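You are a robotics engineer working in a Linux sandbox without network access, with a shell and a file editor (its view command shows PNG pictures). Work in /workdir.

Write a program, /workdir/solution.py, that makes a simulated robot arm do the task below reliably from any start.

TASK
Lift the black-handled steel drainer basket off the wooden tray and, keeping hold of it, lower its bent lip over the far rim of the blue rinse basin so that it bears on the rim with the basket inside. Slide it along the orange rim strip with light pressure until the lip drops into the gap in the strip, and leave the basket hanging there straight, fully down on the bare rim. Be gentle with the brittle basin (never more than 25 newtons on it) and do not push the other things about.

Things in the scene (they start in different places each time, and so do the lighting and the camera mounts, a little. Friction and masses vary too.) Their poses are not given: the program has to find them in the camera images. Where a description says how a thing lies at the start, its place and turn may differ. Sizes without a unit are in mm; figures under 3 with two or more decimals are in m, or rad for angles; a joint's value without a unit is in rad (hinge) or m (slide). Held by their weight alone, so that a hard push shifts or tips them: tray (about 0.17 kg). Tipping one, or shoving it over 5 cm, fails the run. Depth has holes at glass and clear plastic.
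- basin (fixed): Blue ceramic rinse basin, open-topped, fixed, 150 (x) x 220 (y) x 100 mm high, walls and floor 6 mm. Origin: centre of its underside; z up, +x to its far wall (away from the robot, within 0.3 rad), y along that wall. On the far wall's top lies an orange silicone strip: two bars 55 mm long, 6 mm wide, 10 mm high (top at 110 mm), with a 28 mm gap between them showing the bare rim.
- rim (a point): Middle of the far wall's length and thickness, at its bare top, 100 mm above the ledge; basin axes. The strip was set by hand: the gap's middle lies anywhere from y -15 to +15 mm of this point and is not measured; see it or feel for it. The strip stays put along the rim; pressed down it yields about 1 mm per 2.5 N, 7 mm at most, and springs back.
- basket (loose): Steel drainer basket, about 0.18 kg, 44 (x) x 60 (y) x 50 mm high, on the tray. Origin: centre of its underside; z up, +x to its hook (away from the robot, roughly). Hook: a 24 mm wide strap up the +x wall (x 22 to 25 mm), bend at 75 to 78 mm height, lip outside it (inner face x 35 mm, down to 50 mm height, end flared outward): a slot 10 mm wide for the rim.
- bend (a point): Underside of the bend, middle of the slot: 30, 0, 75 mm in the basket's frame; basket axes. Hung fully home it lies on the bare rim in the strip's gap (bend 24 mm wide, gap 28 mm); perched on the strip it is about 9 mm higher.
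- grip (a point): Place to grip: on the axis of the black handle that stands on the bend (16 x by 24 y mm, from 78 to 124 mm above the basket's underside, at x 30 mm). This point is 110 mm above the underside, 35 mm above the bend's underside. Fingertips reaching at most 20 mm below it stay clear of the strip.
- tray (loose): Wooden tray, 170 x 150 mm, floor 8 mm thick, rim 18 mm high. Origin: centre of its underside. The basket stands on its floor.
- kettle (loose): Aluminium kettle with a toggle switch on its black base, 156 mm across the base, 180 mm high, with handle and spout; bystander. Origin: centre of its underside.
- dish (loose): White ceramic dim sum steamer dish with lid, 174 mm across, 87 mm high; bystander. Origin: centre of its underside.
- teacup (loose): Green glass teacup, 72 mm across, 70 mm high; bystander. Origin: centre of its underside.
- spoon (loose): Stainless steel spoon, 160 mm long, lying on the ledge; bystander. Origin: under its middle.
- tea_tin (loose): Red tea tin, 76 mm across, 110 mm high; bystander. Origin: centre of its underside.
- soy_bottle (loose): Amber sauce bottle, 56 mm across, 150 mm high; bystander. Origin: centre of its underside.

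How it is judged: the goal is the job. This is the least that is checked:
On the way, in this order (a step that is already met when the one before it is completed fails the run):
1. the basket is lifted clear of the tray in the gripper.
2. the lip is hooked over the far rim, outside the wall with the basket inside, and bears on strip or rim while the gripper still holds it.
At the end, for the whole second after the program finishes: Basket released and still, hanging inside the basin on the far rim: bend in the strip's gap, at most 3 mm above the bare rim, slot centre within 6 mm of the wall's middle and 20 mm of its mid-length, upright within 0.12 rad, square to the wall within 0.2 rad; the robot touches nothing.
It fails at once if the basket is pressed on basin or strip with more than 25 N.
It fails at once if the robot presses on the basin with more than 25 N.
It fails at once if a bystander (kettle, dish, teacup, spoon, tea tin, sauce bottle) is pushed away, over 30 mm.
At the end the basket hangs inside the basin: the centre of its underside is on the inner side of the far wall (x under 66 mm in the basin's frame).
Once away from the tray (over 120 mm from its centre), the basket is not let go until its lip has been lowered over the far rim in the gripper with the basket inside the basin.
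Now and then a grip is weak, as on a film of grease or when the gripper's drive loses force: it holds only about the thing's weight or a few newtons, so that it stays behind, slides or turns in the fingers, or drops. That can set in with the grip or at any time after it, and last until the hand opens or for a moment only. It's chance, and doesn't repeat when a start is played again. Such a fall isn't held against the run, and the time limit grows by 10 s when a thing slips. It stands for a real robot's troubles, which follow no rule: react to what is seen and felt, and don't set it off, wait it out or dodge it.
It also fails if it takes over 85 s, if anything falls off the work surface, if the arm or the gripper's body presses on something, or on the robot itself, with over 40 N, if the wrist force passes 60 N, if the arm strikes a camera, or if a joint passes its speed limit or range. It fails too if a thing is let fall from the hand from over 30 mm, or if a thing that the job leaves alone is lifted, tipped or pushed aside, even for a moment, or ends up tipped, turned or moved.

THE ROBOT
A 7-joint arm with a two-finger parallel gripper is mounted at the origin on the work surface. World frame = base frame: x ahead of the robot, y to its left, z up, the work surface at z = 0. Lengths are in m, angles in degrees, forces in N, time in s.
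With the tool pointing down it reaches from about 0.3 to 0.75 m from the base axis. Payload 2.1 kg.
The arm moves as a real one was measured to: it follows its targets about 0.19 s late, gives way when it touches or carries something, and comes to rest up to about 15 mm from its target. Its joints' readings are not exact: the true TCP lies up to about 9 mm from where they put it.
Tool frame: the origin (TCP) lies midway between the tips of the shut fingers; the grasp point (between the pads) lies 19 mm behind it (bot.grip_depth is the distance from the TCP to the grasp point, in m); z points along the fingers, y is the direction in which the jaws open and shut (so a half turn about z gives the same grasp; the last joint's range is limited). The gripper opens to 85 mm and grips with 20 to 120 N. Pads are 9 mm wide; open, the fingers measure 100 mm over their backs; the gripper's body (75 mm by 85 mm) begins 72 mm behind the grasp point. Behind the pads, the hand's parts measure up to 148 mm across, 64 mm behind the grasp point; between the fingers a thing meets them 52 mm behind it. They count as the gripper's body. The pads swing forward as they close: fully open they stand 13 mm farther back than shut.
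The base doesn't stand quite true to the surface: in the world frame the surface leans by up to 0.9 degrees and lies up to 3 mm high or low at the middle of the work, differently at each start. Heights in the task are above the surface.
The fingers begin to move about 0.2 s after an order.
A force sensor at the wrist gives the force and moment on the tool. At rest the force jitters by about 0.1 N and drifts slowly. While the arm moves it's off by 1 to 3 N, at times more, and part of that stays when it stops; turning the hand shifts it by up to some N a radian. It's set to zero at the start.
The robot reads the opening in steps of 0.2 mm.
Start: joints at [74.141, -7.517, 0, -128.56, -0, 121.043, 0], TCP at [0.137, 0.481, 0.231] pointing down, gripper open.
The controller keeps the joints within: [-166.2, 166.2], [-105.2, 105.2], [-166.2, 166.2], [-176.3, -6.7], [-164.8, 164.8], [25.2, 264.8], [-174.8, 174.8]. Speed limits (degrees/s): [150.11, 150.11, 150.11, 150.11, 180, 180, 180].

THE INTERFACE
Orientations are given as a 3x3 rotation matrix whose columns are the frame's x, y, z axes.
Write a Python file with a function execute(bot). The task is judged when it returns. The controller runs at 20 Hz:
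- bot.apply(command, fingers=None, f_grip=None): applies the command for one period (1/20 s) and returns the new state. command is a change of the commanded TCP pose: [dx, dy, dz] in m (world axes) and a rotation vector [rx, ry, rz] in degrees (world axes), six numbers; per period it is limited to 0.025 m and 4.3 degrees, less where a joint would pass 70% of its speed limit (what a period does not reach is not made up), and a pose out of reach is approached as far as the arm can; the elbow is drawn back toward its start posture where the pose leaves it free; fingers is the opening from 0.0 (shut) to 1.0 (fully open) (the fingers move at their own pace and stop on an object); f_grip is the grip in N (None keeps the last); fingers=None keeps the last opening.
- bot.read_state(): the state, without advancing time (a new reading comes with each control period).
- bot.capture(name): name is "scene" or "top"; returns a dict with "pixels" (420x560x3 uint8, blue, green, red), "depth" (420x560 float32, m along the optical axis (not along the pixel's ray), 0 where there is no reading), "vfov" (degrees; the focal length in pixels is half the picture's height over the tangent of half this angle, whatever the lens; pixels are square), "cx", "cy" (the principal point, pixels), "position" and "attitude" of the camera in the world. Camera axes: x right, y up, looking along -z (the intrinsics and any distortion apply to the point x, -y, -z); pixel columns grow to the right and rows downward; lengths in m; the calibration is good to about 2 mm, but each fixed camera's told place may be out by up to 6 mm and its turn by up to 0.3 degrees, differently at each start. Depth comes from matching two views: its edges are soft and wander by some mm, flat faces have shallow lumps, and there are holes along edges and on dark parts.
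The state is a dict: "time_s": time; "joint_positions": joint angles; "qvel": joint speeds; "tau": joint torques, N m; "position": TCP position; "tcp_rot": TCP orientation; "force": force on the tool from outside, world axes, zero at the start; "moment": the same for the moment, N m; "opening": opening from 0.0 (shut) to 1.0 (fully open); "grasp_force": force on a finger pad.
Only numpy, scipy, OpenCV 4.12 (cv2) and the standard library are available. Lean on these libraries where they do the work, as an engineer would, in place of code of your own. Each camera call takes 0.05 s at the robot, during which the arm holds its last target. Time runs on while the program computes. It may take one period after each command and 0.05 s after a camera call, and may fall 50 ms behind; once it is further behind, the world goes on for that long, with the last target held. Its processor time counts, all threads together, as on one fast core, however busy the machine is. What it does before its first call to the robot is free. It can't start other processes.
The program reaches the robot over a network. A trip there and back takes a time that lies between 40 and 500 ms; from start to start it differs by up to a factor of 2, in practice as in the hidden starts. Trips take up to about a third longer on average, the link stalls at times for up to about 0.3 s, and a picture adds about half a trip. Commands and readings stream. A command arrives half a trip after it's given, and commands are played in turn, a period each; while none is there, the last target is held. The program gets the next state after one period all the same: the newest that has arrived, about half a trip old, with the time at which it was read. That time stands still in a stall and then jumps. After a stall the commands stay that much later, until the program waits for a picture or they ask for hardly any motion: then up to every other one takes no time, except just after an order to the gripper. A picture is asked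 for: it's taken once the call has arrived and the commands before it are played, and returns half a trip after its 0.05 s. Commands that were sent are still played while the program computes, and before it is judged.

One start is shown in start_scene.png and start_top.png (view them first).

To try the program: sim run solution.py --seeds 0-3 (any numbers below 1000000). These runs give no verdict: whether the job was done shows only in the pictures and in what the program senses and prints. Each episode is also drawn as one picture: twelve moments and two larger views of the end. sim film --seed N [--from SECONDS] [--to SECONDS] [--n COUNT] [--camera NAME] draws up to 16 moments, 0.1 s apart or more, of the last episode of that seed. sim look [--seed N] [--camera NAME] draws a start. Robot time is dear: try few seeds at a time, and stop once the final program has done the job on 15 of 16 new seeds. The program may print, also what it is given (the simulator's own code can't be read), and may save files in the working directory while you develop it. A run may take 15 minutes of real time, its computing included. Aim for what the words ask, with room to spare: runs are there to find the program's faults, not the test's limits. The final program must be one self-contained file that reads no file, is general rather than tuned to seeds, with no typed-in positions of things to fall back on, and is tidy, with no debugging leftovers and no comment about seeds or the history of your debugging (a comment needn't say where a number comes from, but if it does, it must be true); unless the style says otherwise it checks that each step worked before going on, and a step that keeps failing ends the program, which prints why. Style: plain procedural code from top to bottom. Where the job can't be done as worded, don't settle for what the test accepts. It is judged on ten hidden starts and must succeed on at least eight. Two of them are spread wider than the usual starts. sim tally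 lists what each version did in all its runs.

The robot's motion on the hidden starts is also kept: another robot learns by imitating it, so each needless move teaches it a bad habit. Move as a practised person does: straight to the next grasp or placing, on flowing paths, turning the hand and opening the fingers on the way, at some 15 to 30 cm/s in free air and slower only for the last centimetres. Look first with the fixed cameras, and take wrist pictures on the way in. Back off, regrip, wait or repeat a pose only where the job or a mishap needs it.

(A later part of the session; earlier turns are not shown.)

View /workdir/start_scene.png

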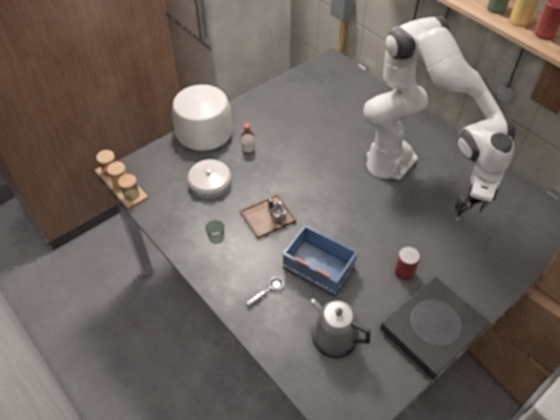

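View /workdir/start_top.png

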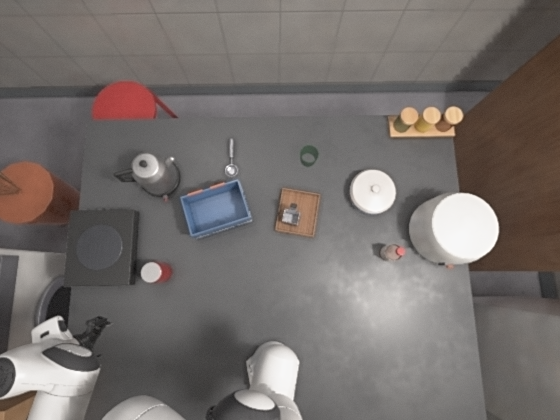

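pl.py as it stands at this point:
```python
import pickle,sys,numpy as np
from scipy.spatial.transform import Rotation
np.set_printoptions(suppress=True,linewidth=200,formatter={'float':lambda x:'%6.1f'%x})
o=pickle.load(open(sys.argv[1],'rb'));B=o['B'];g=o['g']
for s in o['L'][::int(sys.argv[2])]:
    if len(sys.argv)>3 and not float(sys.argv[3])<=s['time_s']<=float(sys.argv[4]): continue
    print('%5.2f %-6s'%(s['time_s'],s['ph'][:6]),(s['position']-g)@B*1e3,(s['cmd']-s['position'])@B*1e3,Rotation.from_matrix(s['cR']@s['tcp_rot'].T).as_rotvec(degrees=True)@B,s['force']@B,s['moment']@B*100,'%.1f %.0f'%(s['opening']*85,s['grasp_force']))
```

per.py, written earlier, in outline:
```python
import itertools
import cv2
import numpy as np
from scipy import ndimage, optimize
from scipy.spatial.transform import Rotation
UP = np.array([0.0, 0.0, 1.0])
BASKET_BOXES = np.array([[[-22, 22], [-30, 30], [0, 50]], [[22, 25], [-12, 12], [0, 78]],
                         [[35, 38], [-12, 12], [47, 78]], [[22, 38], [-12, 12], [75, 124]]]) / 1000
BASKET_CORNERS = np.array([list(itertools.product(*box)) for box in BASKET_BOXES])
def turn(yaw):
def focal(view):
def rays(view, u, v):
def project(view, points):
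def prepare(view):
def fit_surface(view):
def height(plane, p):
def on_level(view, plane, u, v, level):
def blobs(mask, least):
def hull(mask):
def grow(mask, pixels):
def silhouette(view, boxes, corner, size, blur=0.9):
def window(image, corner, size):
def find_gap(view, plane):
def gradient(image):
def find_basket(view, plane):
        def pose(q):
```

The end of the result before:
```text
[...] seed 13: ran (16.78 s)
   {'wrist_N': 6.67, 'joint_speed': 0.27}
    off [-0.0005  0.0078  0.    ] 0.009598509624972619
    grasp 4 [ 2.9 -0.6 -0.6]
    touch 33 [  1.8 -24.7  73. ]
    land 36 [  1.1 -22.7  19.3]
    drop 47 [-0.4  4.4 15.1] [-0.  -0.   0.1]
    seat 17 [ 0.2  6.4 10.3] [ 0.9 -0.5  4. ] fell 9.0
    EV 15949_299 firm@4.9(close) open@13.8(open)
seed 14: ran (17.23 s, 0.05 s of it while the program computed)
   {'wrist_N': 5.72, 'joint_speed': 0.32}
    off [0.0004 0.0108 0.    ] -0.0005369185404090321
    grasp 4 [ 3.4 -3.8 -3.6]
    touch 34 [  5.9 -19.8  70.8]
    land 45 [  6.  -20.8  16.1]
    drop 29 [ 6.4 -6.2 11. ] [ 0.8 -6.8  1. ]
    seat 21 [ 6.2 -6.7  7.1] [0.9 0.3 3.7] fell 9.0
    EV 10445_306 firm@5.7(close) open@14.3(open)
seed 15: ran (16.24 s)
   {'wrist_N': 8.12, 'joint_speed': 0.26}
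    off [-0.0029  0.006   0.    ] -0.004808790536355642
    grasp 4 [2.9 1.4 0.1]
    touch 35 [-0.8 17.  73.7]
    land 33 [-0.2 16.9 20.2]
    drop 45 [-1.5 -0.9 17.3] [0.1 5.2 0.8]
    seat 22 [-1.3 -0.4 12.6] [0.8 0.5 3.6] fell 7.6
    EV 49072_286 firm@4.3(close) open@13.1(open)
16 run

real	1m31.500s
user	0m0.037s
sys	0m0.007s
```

```bash
cd /workdir; python3 pl.py d/r_41409_301.pkl 2 2.8 16; python3 pl.py d/r_24033_331.pkl 2 2.5 6
cat > end.py <<'E'
from per import *
import pickle,sys
T=[]
for f in sys.argv[1:]:
    o=pickle.load(open(f,'rb'));n,c,s=o['V'][-1]
    co=np.round(project(c,o['g'])).astype(int)-[26,30]
    im=cv2.resize(c['pixels'][co[1]:co[1]+60,co[0]:co[0]+60],None,fx=6,fy=6,interpolation=cv2.INTER_CUBIC)
    cv2.putText(im,f[4:-4],(5,20),0,.6,(0,255,0));T.append(im)
    c=prepare(c);pl=fit_surface(c);q=(c['points']-o['g'])@o['B'];h=height(pl,c['points'])
    m=c['work']&(abs(q[...,0])<.03)&(abs(q[...,1])<.04);print(f,[(m&(h>t)).sum() for t in(.115,.12,.125,.13)])
while len(T)%4:T.append(T[0]*0)
cv2.imwrite('o.png',np.vstack([np.hstack(T[j:j+4]) for j in range(0,len(T),4)]))
E
python3 end.py d/r_*.pkl
```

View /workdir/o.png

```text
 2.88 go     [ -79.9 -221.0  122.8] [  49.6  -25.4  -41.9] [  -0.4    0.9    0.9] [  -0.3   -0.5   -0.3] [  -7.8   -7.9   -0.6] 51.0 0
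 2.97 go     [ -66.0 -232.9  117.6] [  38.2  -13.8  -49.6] [  -0.2    0.8    1.0] [   0.5   -1.7   -0.9] [ -14.7  -13.6   -2.7] 51.0 0
 3.08 go     [ -55.6 -240.9  109.3] [  29.1   -5.7  -49.8] [   0.3    0.5    1.0] [  -0.3    0.4    0.2] [  -4.5   -3.9   -2.0] 51.0 0
 3.18 go     [ -49.2 -244.1  100.3] [  23.7   -3.0  -44.3] [   0.3    0.0    0.9] [  -0.3   -0.3    1.1] [  -0.6   -2.8   -1.7] 51.0 0
 3.27 go     [ -43.5 -246.9   88.7] [  19.1   -1.1  -32.4] [   0.4   -0.2    0.8] [   0.2   -0.7   -0.3] [  -2.8   -6.3   -1.2] 51.0 0
 3.71 down   [ -33.2 -249.7   51.2] [  10.2    0.3    3.5] [   0.8   -0.9    0.7] [  -0.1    0.4   -0.0] [   0.8   -5.6   -0.7] 51.0 0
 3.82 down   [ -31.1 -250.3   52.8] [  10.0   -2.3   -6.1] [   0.7   -0.6    0.8] [  -0.5    0.2    0.0] [  -2.9   -5.6   -1.9] 51.0 0
 3.92 down   [ -30.0 -250.7   53.6] [  10.3   -5.1  -18.2] [   0.6   -0.5    0.8] [  -0.2    0.7    0.1] [  -0.8   -6.6   -0.2] 51.0 0
 4.00 down   [ -29.6 -251.3   52.7] [  10.8   -6.8  -28.9] [   0.5   -0.5    0.8] [  -0.2    1.2    1.2] [   1.0   -3.0   -0.2] 51.0 0
 4.12 down   [ -27.8 -254.1   46.7] [   9.2   -5.3  -34.9] [   0.5   -0.5    0.7] [  -0.4    0.6    0.9] [  -0.8   -0.9   -0.7] 51.0 0
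 4.22 down   [ -25.7 -257.8   37.1] [   6.9   -2.1  -35.2] [   0.6   -0.5    0.7] [  -0.9    0.9    0.3] [  -1.0   -4.4    0.8] 51.0 0
 4.32 down   [ -23.8 -260.9   24.9] [   4.4    0.9  -28.1] [   0.8   -0.6    0.7] [  -0.4    1.7   -0.8] [  -2.9   -2.7    0.2] 51.0 0
 4.42 down   [ -22.8 -262.6   11.9] [   2.8    2.8  -15.2] [   0.9   -0.7    0.7] [   0.0    0.6   -0.8] [  -2.9   -5.6    0.2] 51.0 0
 4.50 down   [ -22.7 -263.1    2.7] [   1.9    3.6   -6.0] [   1.0   -0.8    0.6] [  -0.3   -0.2   -0.6] [  -3.2   -4.3   -0.2] 51.0 0
 4.62 close  [ -22.7 -262.5   -4.9] [   1.6    3.1    1.5] [   1.0   -0.9    0.6] [  -0.4    0.1   -0.6] [  -1.5   -2.8   -1.2] 51.0 0
 4.72 close  [ -22.6 -261.3   -6.4] [   1.4    2.0    3.0] [   0.8   -0.9    0.6] [  -0.1    0.4    0.3] [  -0.9   -6.0   -0.7] 51.0 0
 4.82 close  [ -22.1 -260.4   -6.8] [   1.0    1.1    3.4] [   0.6   -0.8    0.5] [  -0.1    0.4   -0.0] [  -0.6   -3.6   -0.9] 51.0 0
 4.92 close  [ -21.9 -259.7   -7.2] [   0.8    0.4    3.9] [   0.4   -0.8    0.6] [  -0.1    0.4   -0.1] [  -3.1   -5.0    1.1] 43.8 0
 5.02 close  [ -21.9 -259.2   -7.7] [   0.7   -0.1    4.3] [   0.2   -0.8    0.6] [  -0.3    0.5    0.5] [   1.5    3.9    1.2] 28.9 0
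 5.11 close  [ -22.0 -258.6   -8.0] [   0.8   -0.7    4.7] [  -0.0   -0.9    0.6] [  -5.3    0.7   17.5] [  54.6  199.8    4.5] 15.5 26
 5.22 carry  [ -21.3 -257.7   -7.0] [  -0.3   -2.0    5.6] [  -0.3   -0.7    0.6] [  -0.3    0.4   -1.7] [  -5.4  -12.2   -0.8] 14.3 68
 5.32 carry  [ -21.7 -257.4   -7.6] [  -0.9   -3.1   15.3] [  -0.4   -0.8    0.6] [  -0.5    0.5    0.6] [  -8.3    0.2   -0.9] 14.3 68
 5.41 carry  [ -21.6 -257.5   -7.5] [  -1.9   -3.9   31.5] [  -0.4   -0.8    0.5] [  -0.6    0.7   -0.2] [  -1.6    6.6    0.5] 14.3 68
 5.52 carry  [ -21.3 -258.1   -6.6] [  -3.1   -4.0   53.3] [  -0.4   -0.7    0.3] [  -0.2    0.5   -2.2] [  -4.9   -6.1   -0.1] 14.3 68
 5.62 carry  [ -19.7 -259.2   -1.4] [  -5.6   -3.3   76.2] [  -0.3   -0.3    0.4] [  -0.3   -0.0   -3.9] [  -4.4  -13.2   -0.6] 14.3 68
 5.71 carry  [ -19.4 -260.1    9.9] [  -7.1    3.2   92.0] [  -0.3   -0.1    1.6] [  -0.0   -0.2   -4.2] [  -6.6   -7.2   -0.3] 14.3 68
 5.82 carry  [ -19.5 -260.5   33.3] [  -8.7   22.1   88.8] [  -0.4   -0.1    3.5] [  -0.2    0.7   -2.1] [  -9.6   -6.8    1.4] 14.3 68
 5.92 carry  [ -19.6 -259.0   62.3] [ -10.5   46.9   67.0] [  -0.6    0.0    5.9] [   0.2   -0.5   -1.2] [ -18.1   -8.0    0.6] 14.3 68
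 6.02 carry  [ -20.7 -251.1   92.4] [ -11.4   65.8   37.9] [  -0.8    0.2    8.0] [   0.1   -2.0   -0.5] [ -26.8   -9.3   -2.1] 14.3 68
 6.11 carry  [ -22.8 -234.8  114.2] [ -11.1   76.5   17.0] [  -1.1    0.5    9.6] [   0.6   -2.7    2.3] [ -22.0   -8.3   -0.3] 14.3 68
 6.22 carry  [ -26.6 -206.8  127.3] [  -9.1   76.3    4.7] [  -1.3    0.6    9.8] [  -1.2    1.0    2.2] [ -13.9   -3.8    0.2] 14.3 68
 6.32 carry  [ -31.1 -177.1  129.2] [  -5.8   74.6    2.5] [  -1.3    0.5    9.3] [  -1.1   -0.3   -1.8] [  -5.7   -5.8    0.7] 14.3 68
 6.42 carry  [ -36.6 -147.5  128.0] [  -0.6   73.0    2.9] [  -1.3    0.3    8.0] [  -0.3   -0.3   -3.2] [  -4.6   -2.8    0.0] 14.3 68
 6.52 carry  [ -40.9 -119.1  126.9] [   5.4   69.2   -2.2] [  -1.2    0.2    5.8] [  -0.6   -0.4   -2.1] [  -3.8   -2.2   -0.2] 14.3 68
 6.62 carry  [ -43.7  -92.0  126.4] [  12.0   58.2  -14.9] [  -1.3    0.2    3.2] [   0.3    0.5   -1.5] [  -4.3   -1.6    2.1] 14.3 68
 6.72 carry  [ -44.6  -66.3  125.0] [  17.6   39.5  -28.3] [  -1.4    0.2    1.1] [  -0.3    0.3    1.2] [   0.1   -0.3   -0.2] 14.3 68
 6.82 carry  [ -44.3  -44.8  119.5] [  21.4   19.7  -34.8] [  -1.4    0.1   -0.0] [  -0.8    1.3    0.1] [  11.5   -4.7    1.5] 14.3 68
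 6.92 carry  [ -43.7  -31.3  108.2] [  23.9    6.3  -31.1] [  -1.1   -0.4   -0.5] [  -0.3    2.9    0.2] [   9.3   -0.8    1.1] 14.3 68
 7.02 carry  [ -40.3  -25.7   93.5] [  22.2    0.8  -18.5] [  -0.9   -0.9   -0.6] [   0.2    0.9   -1.3] [   7.3   -6.2    0.5] 14.3 68
 7.10 touch  [ -36.4  -24.9   81.6] [  20.8   -0.1   -6.5] [  -0.7   -1.1   -0.6] [   0.4    0.7   -1.7] [  -2.1  -13.8   -0.5] 14.3 68
 7.22 touch  [ -31.7  -25.1   69.6] [  18.6    0.1    5.5] [  -0.6   -1.4   -0.4] [  -0.4   -0.3   -1.7] [  -5.0  -13.9    0.4] 14.3 68
 7.32 touch  [ -28.9  -25.1   65.8] [  18.3    0.2    9.3] [  -0.5   -1.4   -0.3] [  -0.2   -0.4   -2.0] [  -5.1  -12.8    1.1] 14.3 68
 7.42 touch  [ -25.7  -24.6   66.6] [  17.6   -0.4    8.5] [  -0.6   -1.2   -0.2] [   0.7   -0.8   -1.2] [  -2.9  -10.5    1.6] 14.3 68
 7.52 touch  [ -22.2  -23.9   68.9] [  16.6   -1.1    6.1] [  -0.8   -0.8   -0.2] [   0.4   -0.1   -0.9] [  -3.3  -10.1    2.0] 14.3 68
 7.62 touch  [ -19.0  -23.4   70.7] [  15.9   -1.6    4.4] [  -0.9   -0.5   -0.1] [  -0.3    0.0   -0.5] [  -4.6   -7.7    2.3] 14.3 68
 7.71 touch  [ -16.2  -23.1   71.3] [  15.6   -1.9    3.8] [  -0.9   -0.3   -0.1] [   0.2   -0.2   -1.0] [  -4.0   -6.9    0.1] 14.3 68
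 7.82 touch  [ -13.0  -22.9   71.1] [  14.9   -2.1    4.0] [  -1.0   -0.2    0.0] [  -0.1    0.2   -1.5] [  -5.2   -7.0    0.5] 14.3 68
 7.92 touch  [  -9.9  -22.7   70.5] [  14.3   -2.3    4.6] [  -1.0   -0.1    0.1] [  -0.2   -0.3   -1.2] [  -3.9   -6.0    0.7] 14.3 68
 8.00 touch  [  -7.5  -22.6   70.1] [  14.4   -2.4    5.0] [  -1.0    0.0    0.2] [  -0.1   -0.3   -1.7] [  -4.3   -5.8    1.4] 14.3 68
 8.12 touch  [  -4.5  -22.5   69.7] [  13.9   -2.5    5.3] [  -1.0    0.0    0.3] [  -0.4   -0.1   -1.4] [  -4.5   -7.1    0.3] 14.3 68
 8.22 touch  [  -2.0  -22.4   69.7] [  13.9   -2.5    5.3] [  -1.0    0.0    0.3] [   0.1    0.5   -1.7] [  -6.5   -8.2    1.8] 14.3 68
 8.32 touch  [   0.5  -22.4   69.8] [  13.9   -2.5    5.2] [  -1.0    0.1    0.4] [  -0.0   -0.5   -1.5] [  -3.9   -9.2    0.6] 14.3 68
 8.40 touch  [   2.6  -22.4   69.9] [  14.3   -2.6    5.1] [  -1.0    0.1    0.5] [  -0.3   -0.3   -1.1] [  -6.2    2.5   -2.0] 14.3 68
 8.50 lower  [   3.3  -22.6   69.6] [   9.7   -2.4    3.0] [  -0.9   -0.2    0.5] [  -1.6    0.1   -1.2] [   3.2   50.5   -5.3] 14.3 68
 8.62 lower  [   3.9  -22.4   69.4] [   8.8   -2.6   -1.8] [  -0.8   -0.5    0.5] [  -2.6    0.1   -1.1] [  -1.6   79.3   -8.0] 14.3 67
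 8.71 lower  [   4.3  -22.3   69.2] [   7.8   -2.6   -6.7] [  -0.7   -0.7    0.5] [  -2.9   -0.0   -0.8] [   4.8  101.3   -7.5] 14.3 67
 8.82 lower  [   4.0  -22.5   67.7] [   7.4   -2.5  -10.2] [  -0.6   -0.9    0.5] [  -1.8    0.3   -0.3] [  -3.3   53.6   -4.6] 14.3 67
 8.92 lower  [   3.5  -22.7   65.1] [   7.8   -2.2  -12.6] [  -0.5   -1.1    0.5] [  -0.7   -0.7   -1.0] [  -4.8   -0.6    1.9] 14.3 68
 9.01 lower  [   3.7  -23.0   61.7] [   7.9   -1.9  -14.2] [  -0.5   -1.2    0.5] [  -0.7   -0.8   -1.1] [  -4.9   12.0   -1.6] 14.3 68
 9.12 lower  [   3.8  -23.0   56.8] [   7.9   -1.9  -14.2] [  -0.4   -1.3    0.5] [  -0.8   -0.5   -1.1] [  -2.4   28.6   -4.3] 14.3 68
 9.22 lower  [   3.8  -23.0   51.7] [   7.8   -1.9  -14.1] [  -0.4   -1.5    0.5] [  -1.6   -0.3   -1.0] [  -3.0   36.3   -2.7] 14.3 68
 9.32 lower  [   3.7  -23.1   46.4] [   7.7   -1.9  -13.6] [  -0.3   -1.6    0.6] [  -1.3   -0.4   -1.0] [  -3.8   42.7   -4.0] 14.3 68
 9.42 lower  [   3.5  -23.1   41.1] [   7.7   -1.8  -11.9] [  -0.3   -1.6    0.6] [  -2.4   -0.3   -0.7] [  -5.9   46.0   -6.0] 14.3 68
 9.52 lower  [   3.4  -23.2   36.1] [   7.6   -1.7   -9.2] [  -0.3   -1.7    0.6] [  -1.3   -0.3   -1.1] [  -4.4   40.7   -4.8] 14.3 68
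 9.61 lower  [   3.4  -23.2   31.6] [   7.4   -1.7   -6.2] [  -0.3   -1.7    0.6] [  -1.2   -0.1   -0.8] [  -3.9   42.7   -5.0] 14.3 68
 9.72 lower  [   3.2  -23.3   27.2] [   7.4   -1.7   -2.9] [  -0.3   -1.7    0.6] [  -1.2   -0.4   -1.3] [  -3.6   40.2   -1.0] 14.3 68
 9.82 lower  [   3.1  -23.4   24.2] [   7.3   -1.6   -1.2] [  -0.3   -1.7    0.6] [  -1.9   -0.1   -1.1] [  -4.3   40.4    0.1] 14.3 68
 9.92 lower  [   3.0  -23.4   22.5] [   7.2   -1.6   -0.7] [  -0.3   -1.7    0.6] [  -1.9   -0.4   -1.1] [  -1.9   41.4   -1.5] 14.3 68
10.02 lower  [   3.0  -23.4   21.6] [   7.1   -1.5   -1.0] [  -0.3   -1.7    0.6] [  -1.9   -0.3   -0.8] [  -5.0   41.4   -2.7] 14.3 68
10.12 lower  [   2.9  -23.5   20.9] [   7.0   -1.5   -1.5] [  -0.3   -1.6    0.6] [  -1.5   -0.4   -1.0] [  -1.6   36.3   -2.5] 14.3 68
10.22 lower  [   2.9  -23.5   20.1] [   6.9   -1.5   -1.8] [  -0.3   -1.6    0.6] [  -1.4   -0.1   -1.3] [  -4.4   37.1   -3.1] 14.3 68
10.32 lower  [   2.8  -23.5   19.0] [   6.9   -1.4   -2.0] [  -0.3   -1.6    0.6] [  -1.1   -0.1   -0.9] [  -4.8   36.4   -3.6] 14.3 68
10.40 lower  [   2.8  -23.5   18.0] [   6.8   -1.4   -2.2] [  -0.3   -1.6    0.6] [  -1.6   -0.3   -0.0] [  -3.3   36.4   -2.6] 14.3 68
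10.52 lower  [   2.8  -23.5   17.4] [   6.6   -1.4   -2.8] [  -0.3   -1.5    0.6] [  -2.0   -0.3    0.5] [ -11.9   49.1   -0.4] 14.3 68
10.62 lower  [   2.8  -23.5   17.3] [   6.4   -1.4   -3.9] [  -0.3   -1.5    0.6] [  -1.9   -0.5    1.0] [ -12.0   50.8   -0.7] 14.3 68
10.72 slide  [   2.8  -23.5   17.0] [   6.2    0.2   -4.0] [  -0.3   -1.5    0.6] [  -2.0   -0.7    1.8] [ -15.1   51.9   -2.3] 14.3 68
10.82 slide  [   2.8  -23.5   16.7] [   6.0    1.8   -3.8] [  -0.4   -1.5    0.6] [  -2.0   -0.8    2.2] [ -17.2   57.2   -0.8] 14.3 68
10.92 slide  [   2.8  -23.5   16.5] [   5.8    3.4   -3.7] [  -0.4   -1.5    0.6] [  -2.3   -0.9    2.5] [ -17.2   61.5    0.0] 14.3 68
11.02 slide  [   2.8  -23.5   16.5] [   5.5    4.9   -3.7] [  -0.4   -1.5    0.6] [  -2.2   -1.2    2.7] [ -29.2   58.3   -0.8] 14.3 68
11.12 slide  [   2.7  -23.4   16.5] [   5.3    6.4   -3.7] [  -0.4   -1.5    0.6] [  -1.9   -1.9    2.6] [ -48.1   51.8    1.4] 14.3 68
11.22 slide  [   2.7  -23.2   16.5] [   5.2    7.8   -3.7] [  -0.4   -1.5    0.6] [  -1.6   -1.8    2.5] [ -48.6   44.6    0.3] 14.3 68
11.32 slide  [   2.6  -22.3   16.6] [   5.2    8.6   -3.8] [  -0.4   -1.4    0.5] [  -1.7   -1.4    2.2] [ -47.6   35.7   -1.3] 14.3 68
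11.42 slide  [   2.5  -20.9   16.7] [   5.2    8.7   -4.0] [  -0.4   -1.3    0.4] [  -1.3   -1.3    2.0] [ -39.8   22.5    0.4] 14.3 68
11.51 slide  [   2.4  -19.3   16.8] [   5.3    8.7   -4.2] [  -0.4   -1.2    0.3] [  -0.8   -1.6    2.0] [ -36.0   15.9    3.4] 14.3 68
11.62 slide  [   2.3  -17.4   16.7] [   5.5    8.5   -4.2] [  -0.5   -1.1    0.1] [  -0.7   -1.4    2.9] [ -37.7    6.8    1.1] 14.3 68
11.72 slide  [   2.3  -15.9   16.7] [   5.7    8.6   -4.1] [  -0.5   -1.1    0.0] [  -0.3   -0.8    2.6] [ -38.1    1.1    0.7] 14.3 68
11.81 slide  [   2.2  -14.8   16.7] [   5.9    9.0   -4.2] [  -0.5   -1.0   -0.1] [  -0.1   -1.0    2.3] [ -36.8   -4.4   -0.2] 14.3 68
11.91 slide  [   2.1  -13.6   16.7] [   6.2    9.4   -4.3] [  -0.6   -0.9   -0.2] [   0.2   -0.8    2.2] [ -36.3   -9.2    1.9] 14.3 68
12.02 slide  [   1.9  -12.2   16.7] [   6.5    9.7   -4.4] [  -0.6   -0.9   -0.3] [   0.6   -1.4    2.4] [ -35.2  -12.9    1.8] 14.3 68
12.12 slide  [   1.9  -10.9   16.7] [   6.8    9.9   -4.4] [  -0.6   -0.8   -0.4] [  -0.1   -0.9    2.5] [ -34.6   -9.6    3.2] 14.3 68
12.22 slide  [   2.1   -9.4   16.6] [   6.9   10.0   -4.4] [  -0.6   -0.8   -0.4] [  -0.1   -1.5    2.1] [ -36.8   -4.9    2.2] 14.3 68
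12.31 slide  [   2.1   -7.9   16.5] [   6.9   10.1   -4.3] [  -0.6   -0.8   -0.4] [  -0.5   -1.2    2.7] [ -42.6   12.6    0.7] 14.3 68
12.41 slide  [   2.2   -6.3   16.4] [   6.9   10.1   -4.1] [  -0.7   -0.7   -0.4] [  -1.2   -1.6    2.7] [ -46.3   23.5    0.5] 14.3 68
12.52 slide  [   2.2   -4.6   16.4] [   6.8   10.0   -4.0] [  -0.7   -0.7   -0.4] [  -1.2   -1.4    3.0] [ -48.3   31.5    0.5] 14.3 68
12.62 slide  [   2.3   -3.0   16.3] [   6.8   10.0   -3.8] [  -0.7   -0.6   -0.4] [  -1.6   -1.4    3.1] [ -50.4   37.4   -0.2] 14.3 68
12.72 slide  [   2.3   -1.4   16.3] [   6.6   10.0   -3.7] [  -0.7   -0.6   -0.4] [  -2.0   -1.3    2.7] [ -52.9   44.2   -2.3] 14.3 68
12.80 slide  [   2.3    0.0   16.3] [   6.5   10.2   -3.5] [  -0.7   -0.6   -0.4] [  -2.0   -1.7    3.4] [ -50.8   46.3   -0.6] 14.3 68
12.88 slide  [   2.3    1.4   16.3] [   6.3   10.5   -3.3] [  -0.7   -0.5   -0.4] [  -1.6   -1.2    3.6] [ -49.5   47.7   -1.5] 14.3 68
13.02 slide  [   2.3    3.9   16.2] [   6.1    9.6   -3.1] [  -0.8   -0.5   -0.4] [  -1.3   -1.4    2.7] [ -48.2   42.6   -0.5] 14.3 68
13.12 slide  [   1.8    5.7   14.3] [   6.7    9.3   -1.6] [  -0.7   -0.6   -0.5] [  -0.3    0.3   -1.3] [  -2.7   -8.1    2.5] 14.3 68
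13.22 seat   [   1.3    7.7   11.0] [   7.4    8.1    0.4] [  -0.7   -0.7   -0.5] [  -0.2   -0.5   -1.6] [  -3.3   -8.8    0.1] 14.3 68
13.32 seat   [   1.5    8.3    8.8] [   7.4    6.6    1.3] [  -0.5   -0.8   -0.5] [   0.0   -1.6   -1.6] [ -55.7   -7.1    1.1] 14.3 68
13.42 seat   [   2.2    8.5    8.5] [   6.8    5.1    0.3] [  -0.5   -0.7   -0.5] [  -0.6   -2.8   -1.0] [ -87.2    8.6    4.0] 14.3 68
13.52 seat   [   2.4    8.5    8.4] [   6.7    3.5   -0.8] [  -0.5   -0.7   -0.5] [  -1.3   -3.2    0.6] [ -93.5   27.6    2.2] 14.3 68
13.62 seat   [   2.4    8.5    8.4] [   6.6    2.0   -1.6] [  -0.5   -0.7   -0.5] [  -1.3   -2.7    1.1] [ -84.7   31.4    2.9] 14.3 68
13.72 seat   [   2.4    8.4    8.4] [   6.5    0.6   -2.2] [  -0.5   -0.7   -0.5] [  -1.7   -2.3    1.5] [ -68.7   36.7    2.3] 14.3 68
13.81 seat   [   2.4    8.3    8.4] [   6.4   -0.4   -2.8] [  -0.5   -0.7   -0.4] [  -1.6   -1.6    1.7] [ -53.5   38.8    2.4] 14.3 68
13.92 seat   [   2.4    8.3    8.4] [   6.3   -1.2   -3.3] [  -0.5   -0.7   -0.4] [  -1.7   -1.2    2.0] [ -38.8   43.6   -0.6] 14.3 68
14.01 seat   [   2.5    8.2    8.3] [   6.1   -1.7   -3.8] [  -0.5   -0.7   -0.4] [  -1.7   -1.0    2.0] [ -29.4   45.8    1.1] 14.3 68
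14.12 open   [   2.5    8.2    8.3] [   6.1   -1.9   -4.0] [  -0.5   -0.7   -0.4] [  -1.9   -0.6    2.3] [ -21.9   50.0   -1.4] 14.3 68
14.22 open   [   2.5    8.2    8.3] [   6.1   -1.9   -4.0] [  -0.5   -0.7   -0.4] [  -1.8   -0.4    2.5] [ -14.4   49.4   -1.5] 14.3 68
14.32 open   [   2.5    8.2    8.3] [   6.1   -1.9   -4.0] [  -0.5   -0.7   -0.4] [  -2.2   -0.4    2.8] [ -13.2   50.3   -2.5] 14.3 68
14.41 open   [   2.5    8.2    8.3] [   6.1   -1.9   -4.0] [  -0.5   -0.7   -0.4] [  -1.8   -0.2    2.6] [ -12.9   51.3   -0.9] 14.3 68
14.50 open   [   2.4    7.8    7.1] [   6.2   -1.5   -2.8] [  -0.5   -0.8   -0.4] [  -0.4    0.2    0.2] [  -2.8   -2.6    2.3] 26.4 0
14.61 open   [   2.1    6.9    5.1] [   6.4   -0.6    0.9] [  -0.4   -0.9   -0.4] [  -0.2   -0.3    0.6] [  -4.2   -5.3    1.1] 42.6 0
14.72 open   [   2.1    6.4    4.0] [   6.4   -0.2   10.8] [  -0.3   -1.0   -0.3] [  -0.0    0.1   -0.1] [  -3.4   -5.6    0.5] 46.8 0
14.81 open   [   2.1    6.4    3.8] [   6.4   -0.1   26.7] [  -0.3   -1.0   -0.3] [   0.1   -0.2    0.0] [  -2.9   -3.7    0.9] 46.8 0
14.93 open   [   2.5    6.5    4.3] [   6.0   -0.3   46.3] [  -0.3   -0.9   -0.3] [  -0.4   -0.3   -0.0] [  -2.5   -0.7    0.6] 46.8 0
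15.02 open   [   5.0    7.6    7.3] [   3.5   -1.4   61.0] [  -0.5   -0.6   -0.3] [   0.2   -1.1   -1.8] [  -3.4   -1.4    0.8] 46.8 0
15.12 open   [   8.3    9.2   16.2] [   0.2   -2.9   65.4] [  -0.7   -0.2   -0.3] [  -0.6    0.3   -1.5] [  -4.6   -3.3    2.5] 46.8 0
15.22 open   [  10.3   10.0   32.4] [  -1.7   -3.8   58.3] [  -0.8   -0.0   -0.4] [   0.6    0.4   -1.1] [  -4.3   -4.3    0.6] 46.8 0
15.32 open   [  11.0   10.4   52.3] [  -2.4   -4.2   42.1] [  -0.8    0.1   -0.4] [   1.1    0.2   -0.1] [  -3.7   -1.0    0.7] 46.8 0
15.42 open   [  11.2   10.5   70.9] [  -2.6   -4.2   23.4] [  -0.9    0.3   -0.4] [   0.3    0.3   -0.6] [  -3.7   -3.4   -1.2] 46.8 0
15.51 open   [  10.8   10.4   83.5] [  -2.3   -4.1   10.8] [  -0.9    0.4   -0.4] [  -0.6    0.4    0.6] [  -3.8   -2.4    0.3] 46.8 0
 2.58 go     [-116.4  363.1  112.1] [  25.2    8.8  -47.1] [  -0.0    1.3    1.2] [   1.3   -1.0    1.5] [  -4.5  -13.0   -0.9] 51.0 0
 2.67 go     [-104.8  359.6   94.7] [  14.1   12.9  -38.6] [   0.5    0.6    1.1] [   1.1   -0.8    0.2] [  -7.8   -8.9   -0.6] 51.0 0
 2.78 go     [ -99.2  359.5   74.4] [   8.9   13.7  -21.8] [   1.0    0.0    1.0] [   2.6   -0.8    0.9] [  -2.7   -7.6    0.2] 51.0 0
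 2.88 go     [ -97.5  362.0   58.9] [   7.7   11.4   -6.3] [   1.2   -0.3    0.8] [   0.6   -0.1   -1.1] [   1.2   -4.6   -1.1] 51.0 0
 3.16 down   [ -97.0  368.9   47.0] [   8.0    3.8    4.1] [   0.8   -0.6    0.5] [   0.1    0.1   -0.0] [   1.0   -1.2    0.9] 51.0 0
 3.27 down   [ -95.1  369.6   48.9] [   9.1    0.3   -5.7] [   0.5   -0.4    0.5] [   0.7    0.1   -0.2] [   0.2   -5.2    1.3] 51.0 0
 3.36 down   [ -94.2  369.6   49.7] [  10.9   -2.6  -17.3] [   0.4   -0.4    0.6] [   0.4    0.2    0.1] [   0.5   -5.0    0.2] 51.0 0
 3.46 down   [ -93.8  369.0   48.4] [  12.1   -4.3  -27.5] [   0.3   -0.5    0.7] [   0.5   -0.0    1.1] [  -1.6   -1.2    0.7] 51.0 0
 3.56 down   [ -91.7  367.6   43.5] [  10.7   -4.6  -34.2] [   0.2   -0.5    0.9] [  -0.3   -0.2    1.3] [   0.2   -3.0    0.6] 51.0 0
 3.66 down   [ -88.6  365.4   34.4] [   7.6   -3.7  -34.8] [   0.1   -0.6    1.0] [  -0.5    0.4    1.1] [  -2.9   -5.1   -0.2] 51.0 0
 3.72 down   [ -86.8  364.1   27.7] [   5.4   -3.5  -33.3] [   0.1   -0.6    1.1] [  -0.2    0.4    0.1] [  -2.3   -5.4    0.4] 51.0 0
 3.72 down   [ -86.8  364.1   27.7] [   5.1   -4.6  -33.3] [   0.1   -0.6    1.1] [  -0.2    0.4    0.1] [  -2.3   -5.4    0.4] 51.0 0
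 3.97 down   [ -84.0  360.8   -1.6] [   2.1   -2.4   -4.1] [   0.1   -0.9    1.2] [   0.9    0.4   -0.8] [  -3.2   -4.1    0.5] 51.0 0
 4.07 down   [ -84.0  360.7   -6.6] [   1.7   -3.4    1.0] [   0.1   -0.9    1.2] [   0.4   -0.5   -0.8] [  -2.6   -4.5    0.1] 51.0 0
 4.17 down   [ -83.9  361.3   -7.5] [   1.1   -5.0    1.9] [   0.0   -0.9    1.2] [   0.2   -0.1    0.0] [  -0.8   -4.9   -0.4] 51.0 0
 4.26 down   [ -83.5  361.5   -7.6] [   0.2   -6.3    2.1] [  -0.0   -0.8    1.1] [   0.3    0.2   -0.1] [  -0.8   -2.0   -1.1] 51.0 0
 4.36 down   [ -83.0  361.0   -7.8] [  -0.9   -7.0    2.4] [  -0.0   -0.8    1.0] [   0.9    0.1   -0.2] [  -1.3   -2.1    1.0] 51.0 0
 4.47 down   [ -82.4  360.0   -8.2] [  -2.2   -7.1    3.1] [  -0.0   -0.8    0.9] [   0.3    0.2    0.1] [  -2.3   -4.4    0.4] 51.0 0
 4.56 down   [ -82.0  359.0   -8.8] [  -3.4   -7.1    4.0] [  -0.0   -0.8    0.9] [   0.2   -0.2   -0.1] [  -3.1   -4.1    1.0] 51.0 0
 4.66 down   [ -81.7  358.0   -9.6] [  -4.5   -6.8    5.3] [  -0.0   -0.8    0.9] [   0.2   -0.1    0.2] [  -3.6   -3.8   -1.1] 51.0 0
 4.76 down   [ -81.5  357.2  -10.4] [  -5.6   -6.5    6.7] [  -0.0   -0.8    0.8] [   0.3    0.1   -0.1] [  -3.2   -4.1   -0.9] 51.0 0
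 4.86 down   [ -81.6  356.3  -11.1] [  -6.5   -6.0    8.1] [  -0.0   -0.8    0.8] [   0.5    0.1   -0.0] [  -3.6   -2.9   -0.8] 51.0 0
 4.96 down   [ -81.9  355.5  -11.3] [  -7.0   -5.4    9.2] [  -0.0   -0.8    0.7] [   0.7   -0.2   -0.1] [  -3.0   -3.2   -2.5] 51.0 0
 5.06 down   [ -82.5  354.8  -11.0] [  -7.2   -4.7    9.8] [  -0.0   -0.8    0.6] [   0.2   -0.4    0.1] [  -2.9   -4.1   -1.0] 51.0 0
 5.16 close  [ -83.3  354.2  -10.3] [  -6.5   -4.1    9.1] [  -0.0   -0.8    0.5] [   0.4    0.1   -0.1] [  -4.3   -3.1   -0.3] 51.0 0
 5.26 close  [ -84.2  353.7   -9.5] [  -5.5   -3.7    8.3] [  -0.1   -0.8    0.5] [   0.5   -0.5    0.3] [  -2.9   -3.8    0.0] 51.0 0
 5.36 close  [ -85.2  353.5   -8.5] [  -4.6   -3.4    7.3] [  -0.1   -0.8    0.4] [   0.4   -0.1   -0.2] [  -3.3   -3.5    0.3] 51.0 0
 5.46 close  [ -86.2  353.3   -7.5] [  -3.6   -3.3    6.3] [  -0.1   -0.8    0.2] [   0.3   -0.1   -0.2] [  -4.0   -3.3    0.7] 51.0 0
 5.57 close  [ -86.9  353.3   -6.7] [  -2.9   -3.3    5.5] [  -0.1   -0.9    0.1] [   0.4    0.0   -0.2] [  -5.0   -3.7    1.7] 47.4 0
 5.66 close  [ -87.2  353.2   -6.4] [  -2.6   -3.2    5.2] [  -0.2   -0.9    0.1] [   0.5    0.0   -0.3] [  -3.1   -4.5   -0.3] 34.0 0
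 5.76 close  [ -87.4  353.1   -6.5] [  -2.4   -3.1    5.3] [  -0.2   -0.9    0.0] [   0.2   -0.5    0.1] [  -2.4    7.6   -1.5] 18.9 0
 5.87 carry  [ -87.1  353.1   -6.3] [  -2.6   -2.9    6.8] [  -0.2   -0.8   -0.1] [   0.6   -0.1    0.2] [  -1.6   -6.8   -1.9] 14.1 69
 5.96 carry  [ -87.1  353.1   -6.3] [  -2.4   -2.5   15.5] [  -0.2   -0.8   -0.1] [   0.5   -0.1    0.1] [  -2.9  -10.0   -0.8] 14.1 69
d/r_07610_318.pkl [np.int64(16), np.int64(8), np.int64(0), np.int64(0)]
d/r_10445_306.pkl [np.int64(6), np.int64(3), np.int64(1), np.int64(0)]
d/r_12935_276.pkl [np.int64(14), np.int64(7), np.int64(0), np.int64(0)]
d/r_15949_299.pkl [np.int64(15), np.int64(4), np.int64(0), np.int64(0)]
d/r_18898_268.pkl [np.int64(14), np.int64(4), np.int64(1), np.int64(0)]
d/r_24033_331.pkl [np.int64(14), np.int64(7), np.int64(1), np.int64(1)]
d/r_33039_301.pkl [np.int64(11), np.int64(3), np.int64(1), np.int64(1)]
d/r_41409_301.pkl [np.int64(20), np.int64(10), np.int64(4), np.int64(2)]
d/r_43593_298.pkl [np.int64(12), np.int64(5), np.int64(2), np.int64(1)]
d/r_49072_286.pkl [np.int64(3), np.int64(0), np.int64(0), np.int64(0)]
d/r_71620_285.pkl [np.int64(28), np.int64(19), np.int64(16), np.int64(14)]
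d/r_78753_283.pkl [np.int64(4), np.int64(0), np.int64(0), np.int64(0)]
d/r_88177_299.pkl [np.int64(17), np.int64(6), np.int64(2), np.int64(1)]
d/r_95353_282.pkl [np.int64(49), np.int64(34), np.int64(22), np.int64(16)]
d/r_96703_290.pkl [np.int64(6), np.int64(1), np.int64(0), np.int64(0)]
d/r_99075_310.pkl [np.int64(11), np.int64(3), np.int64(0), np.int64(0)]
```

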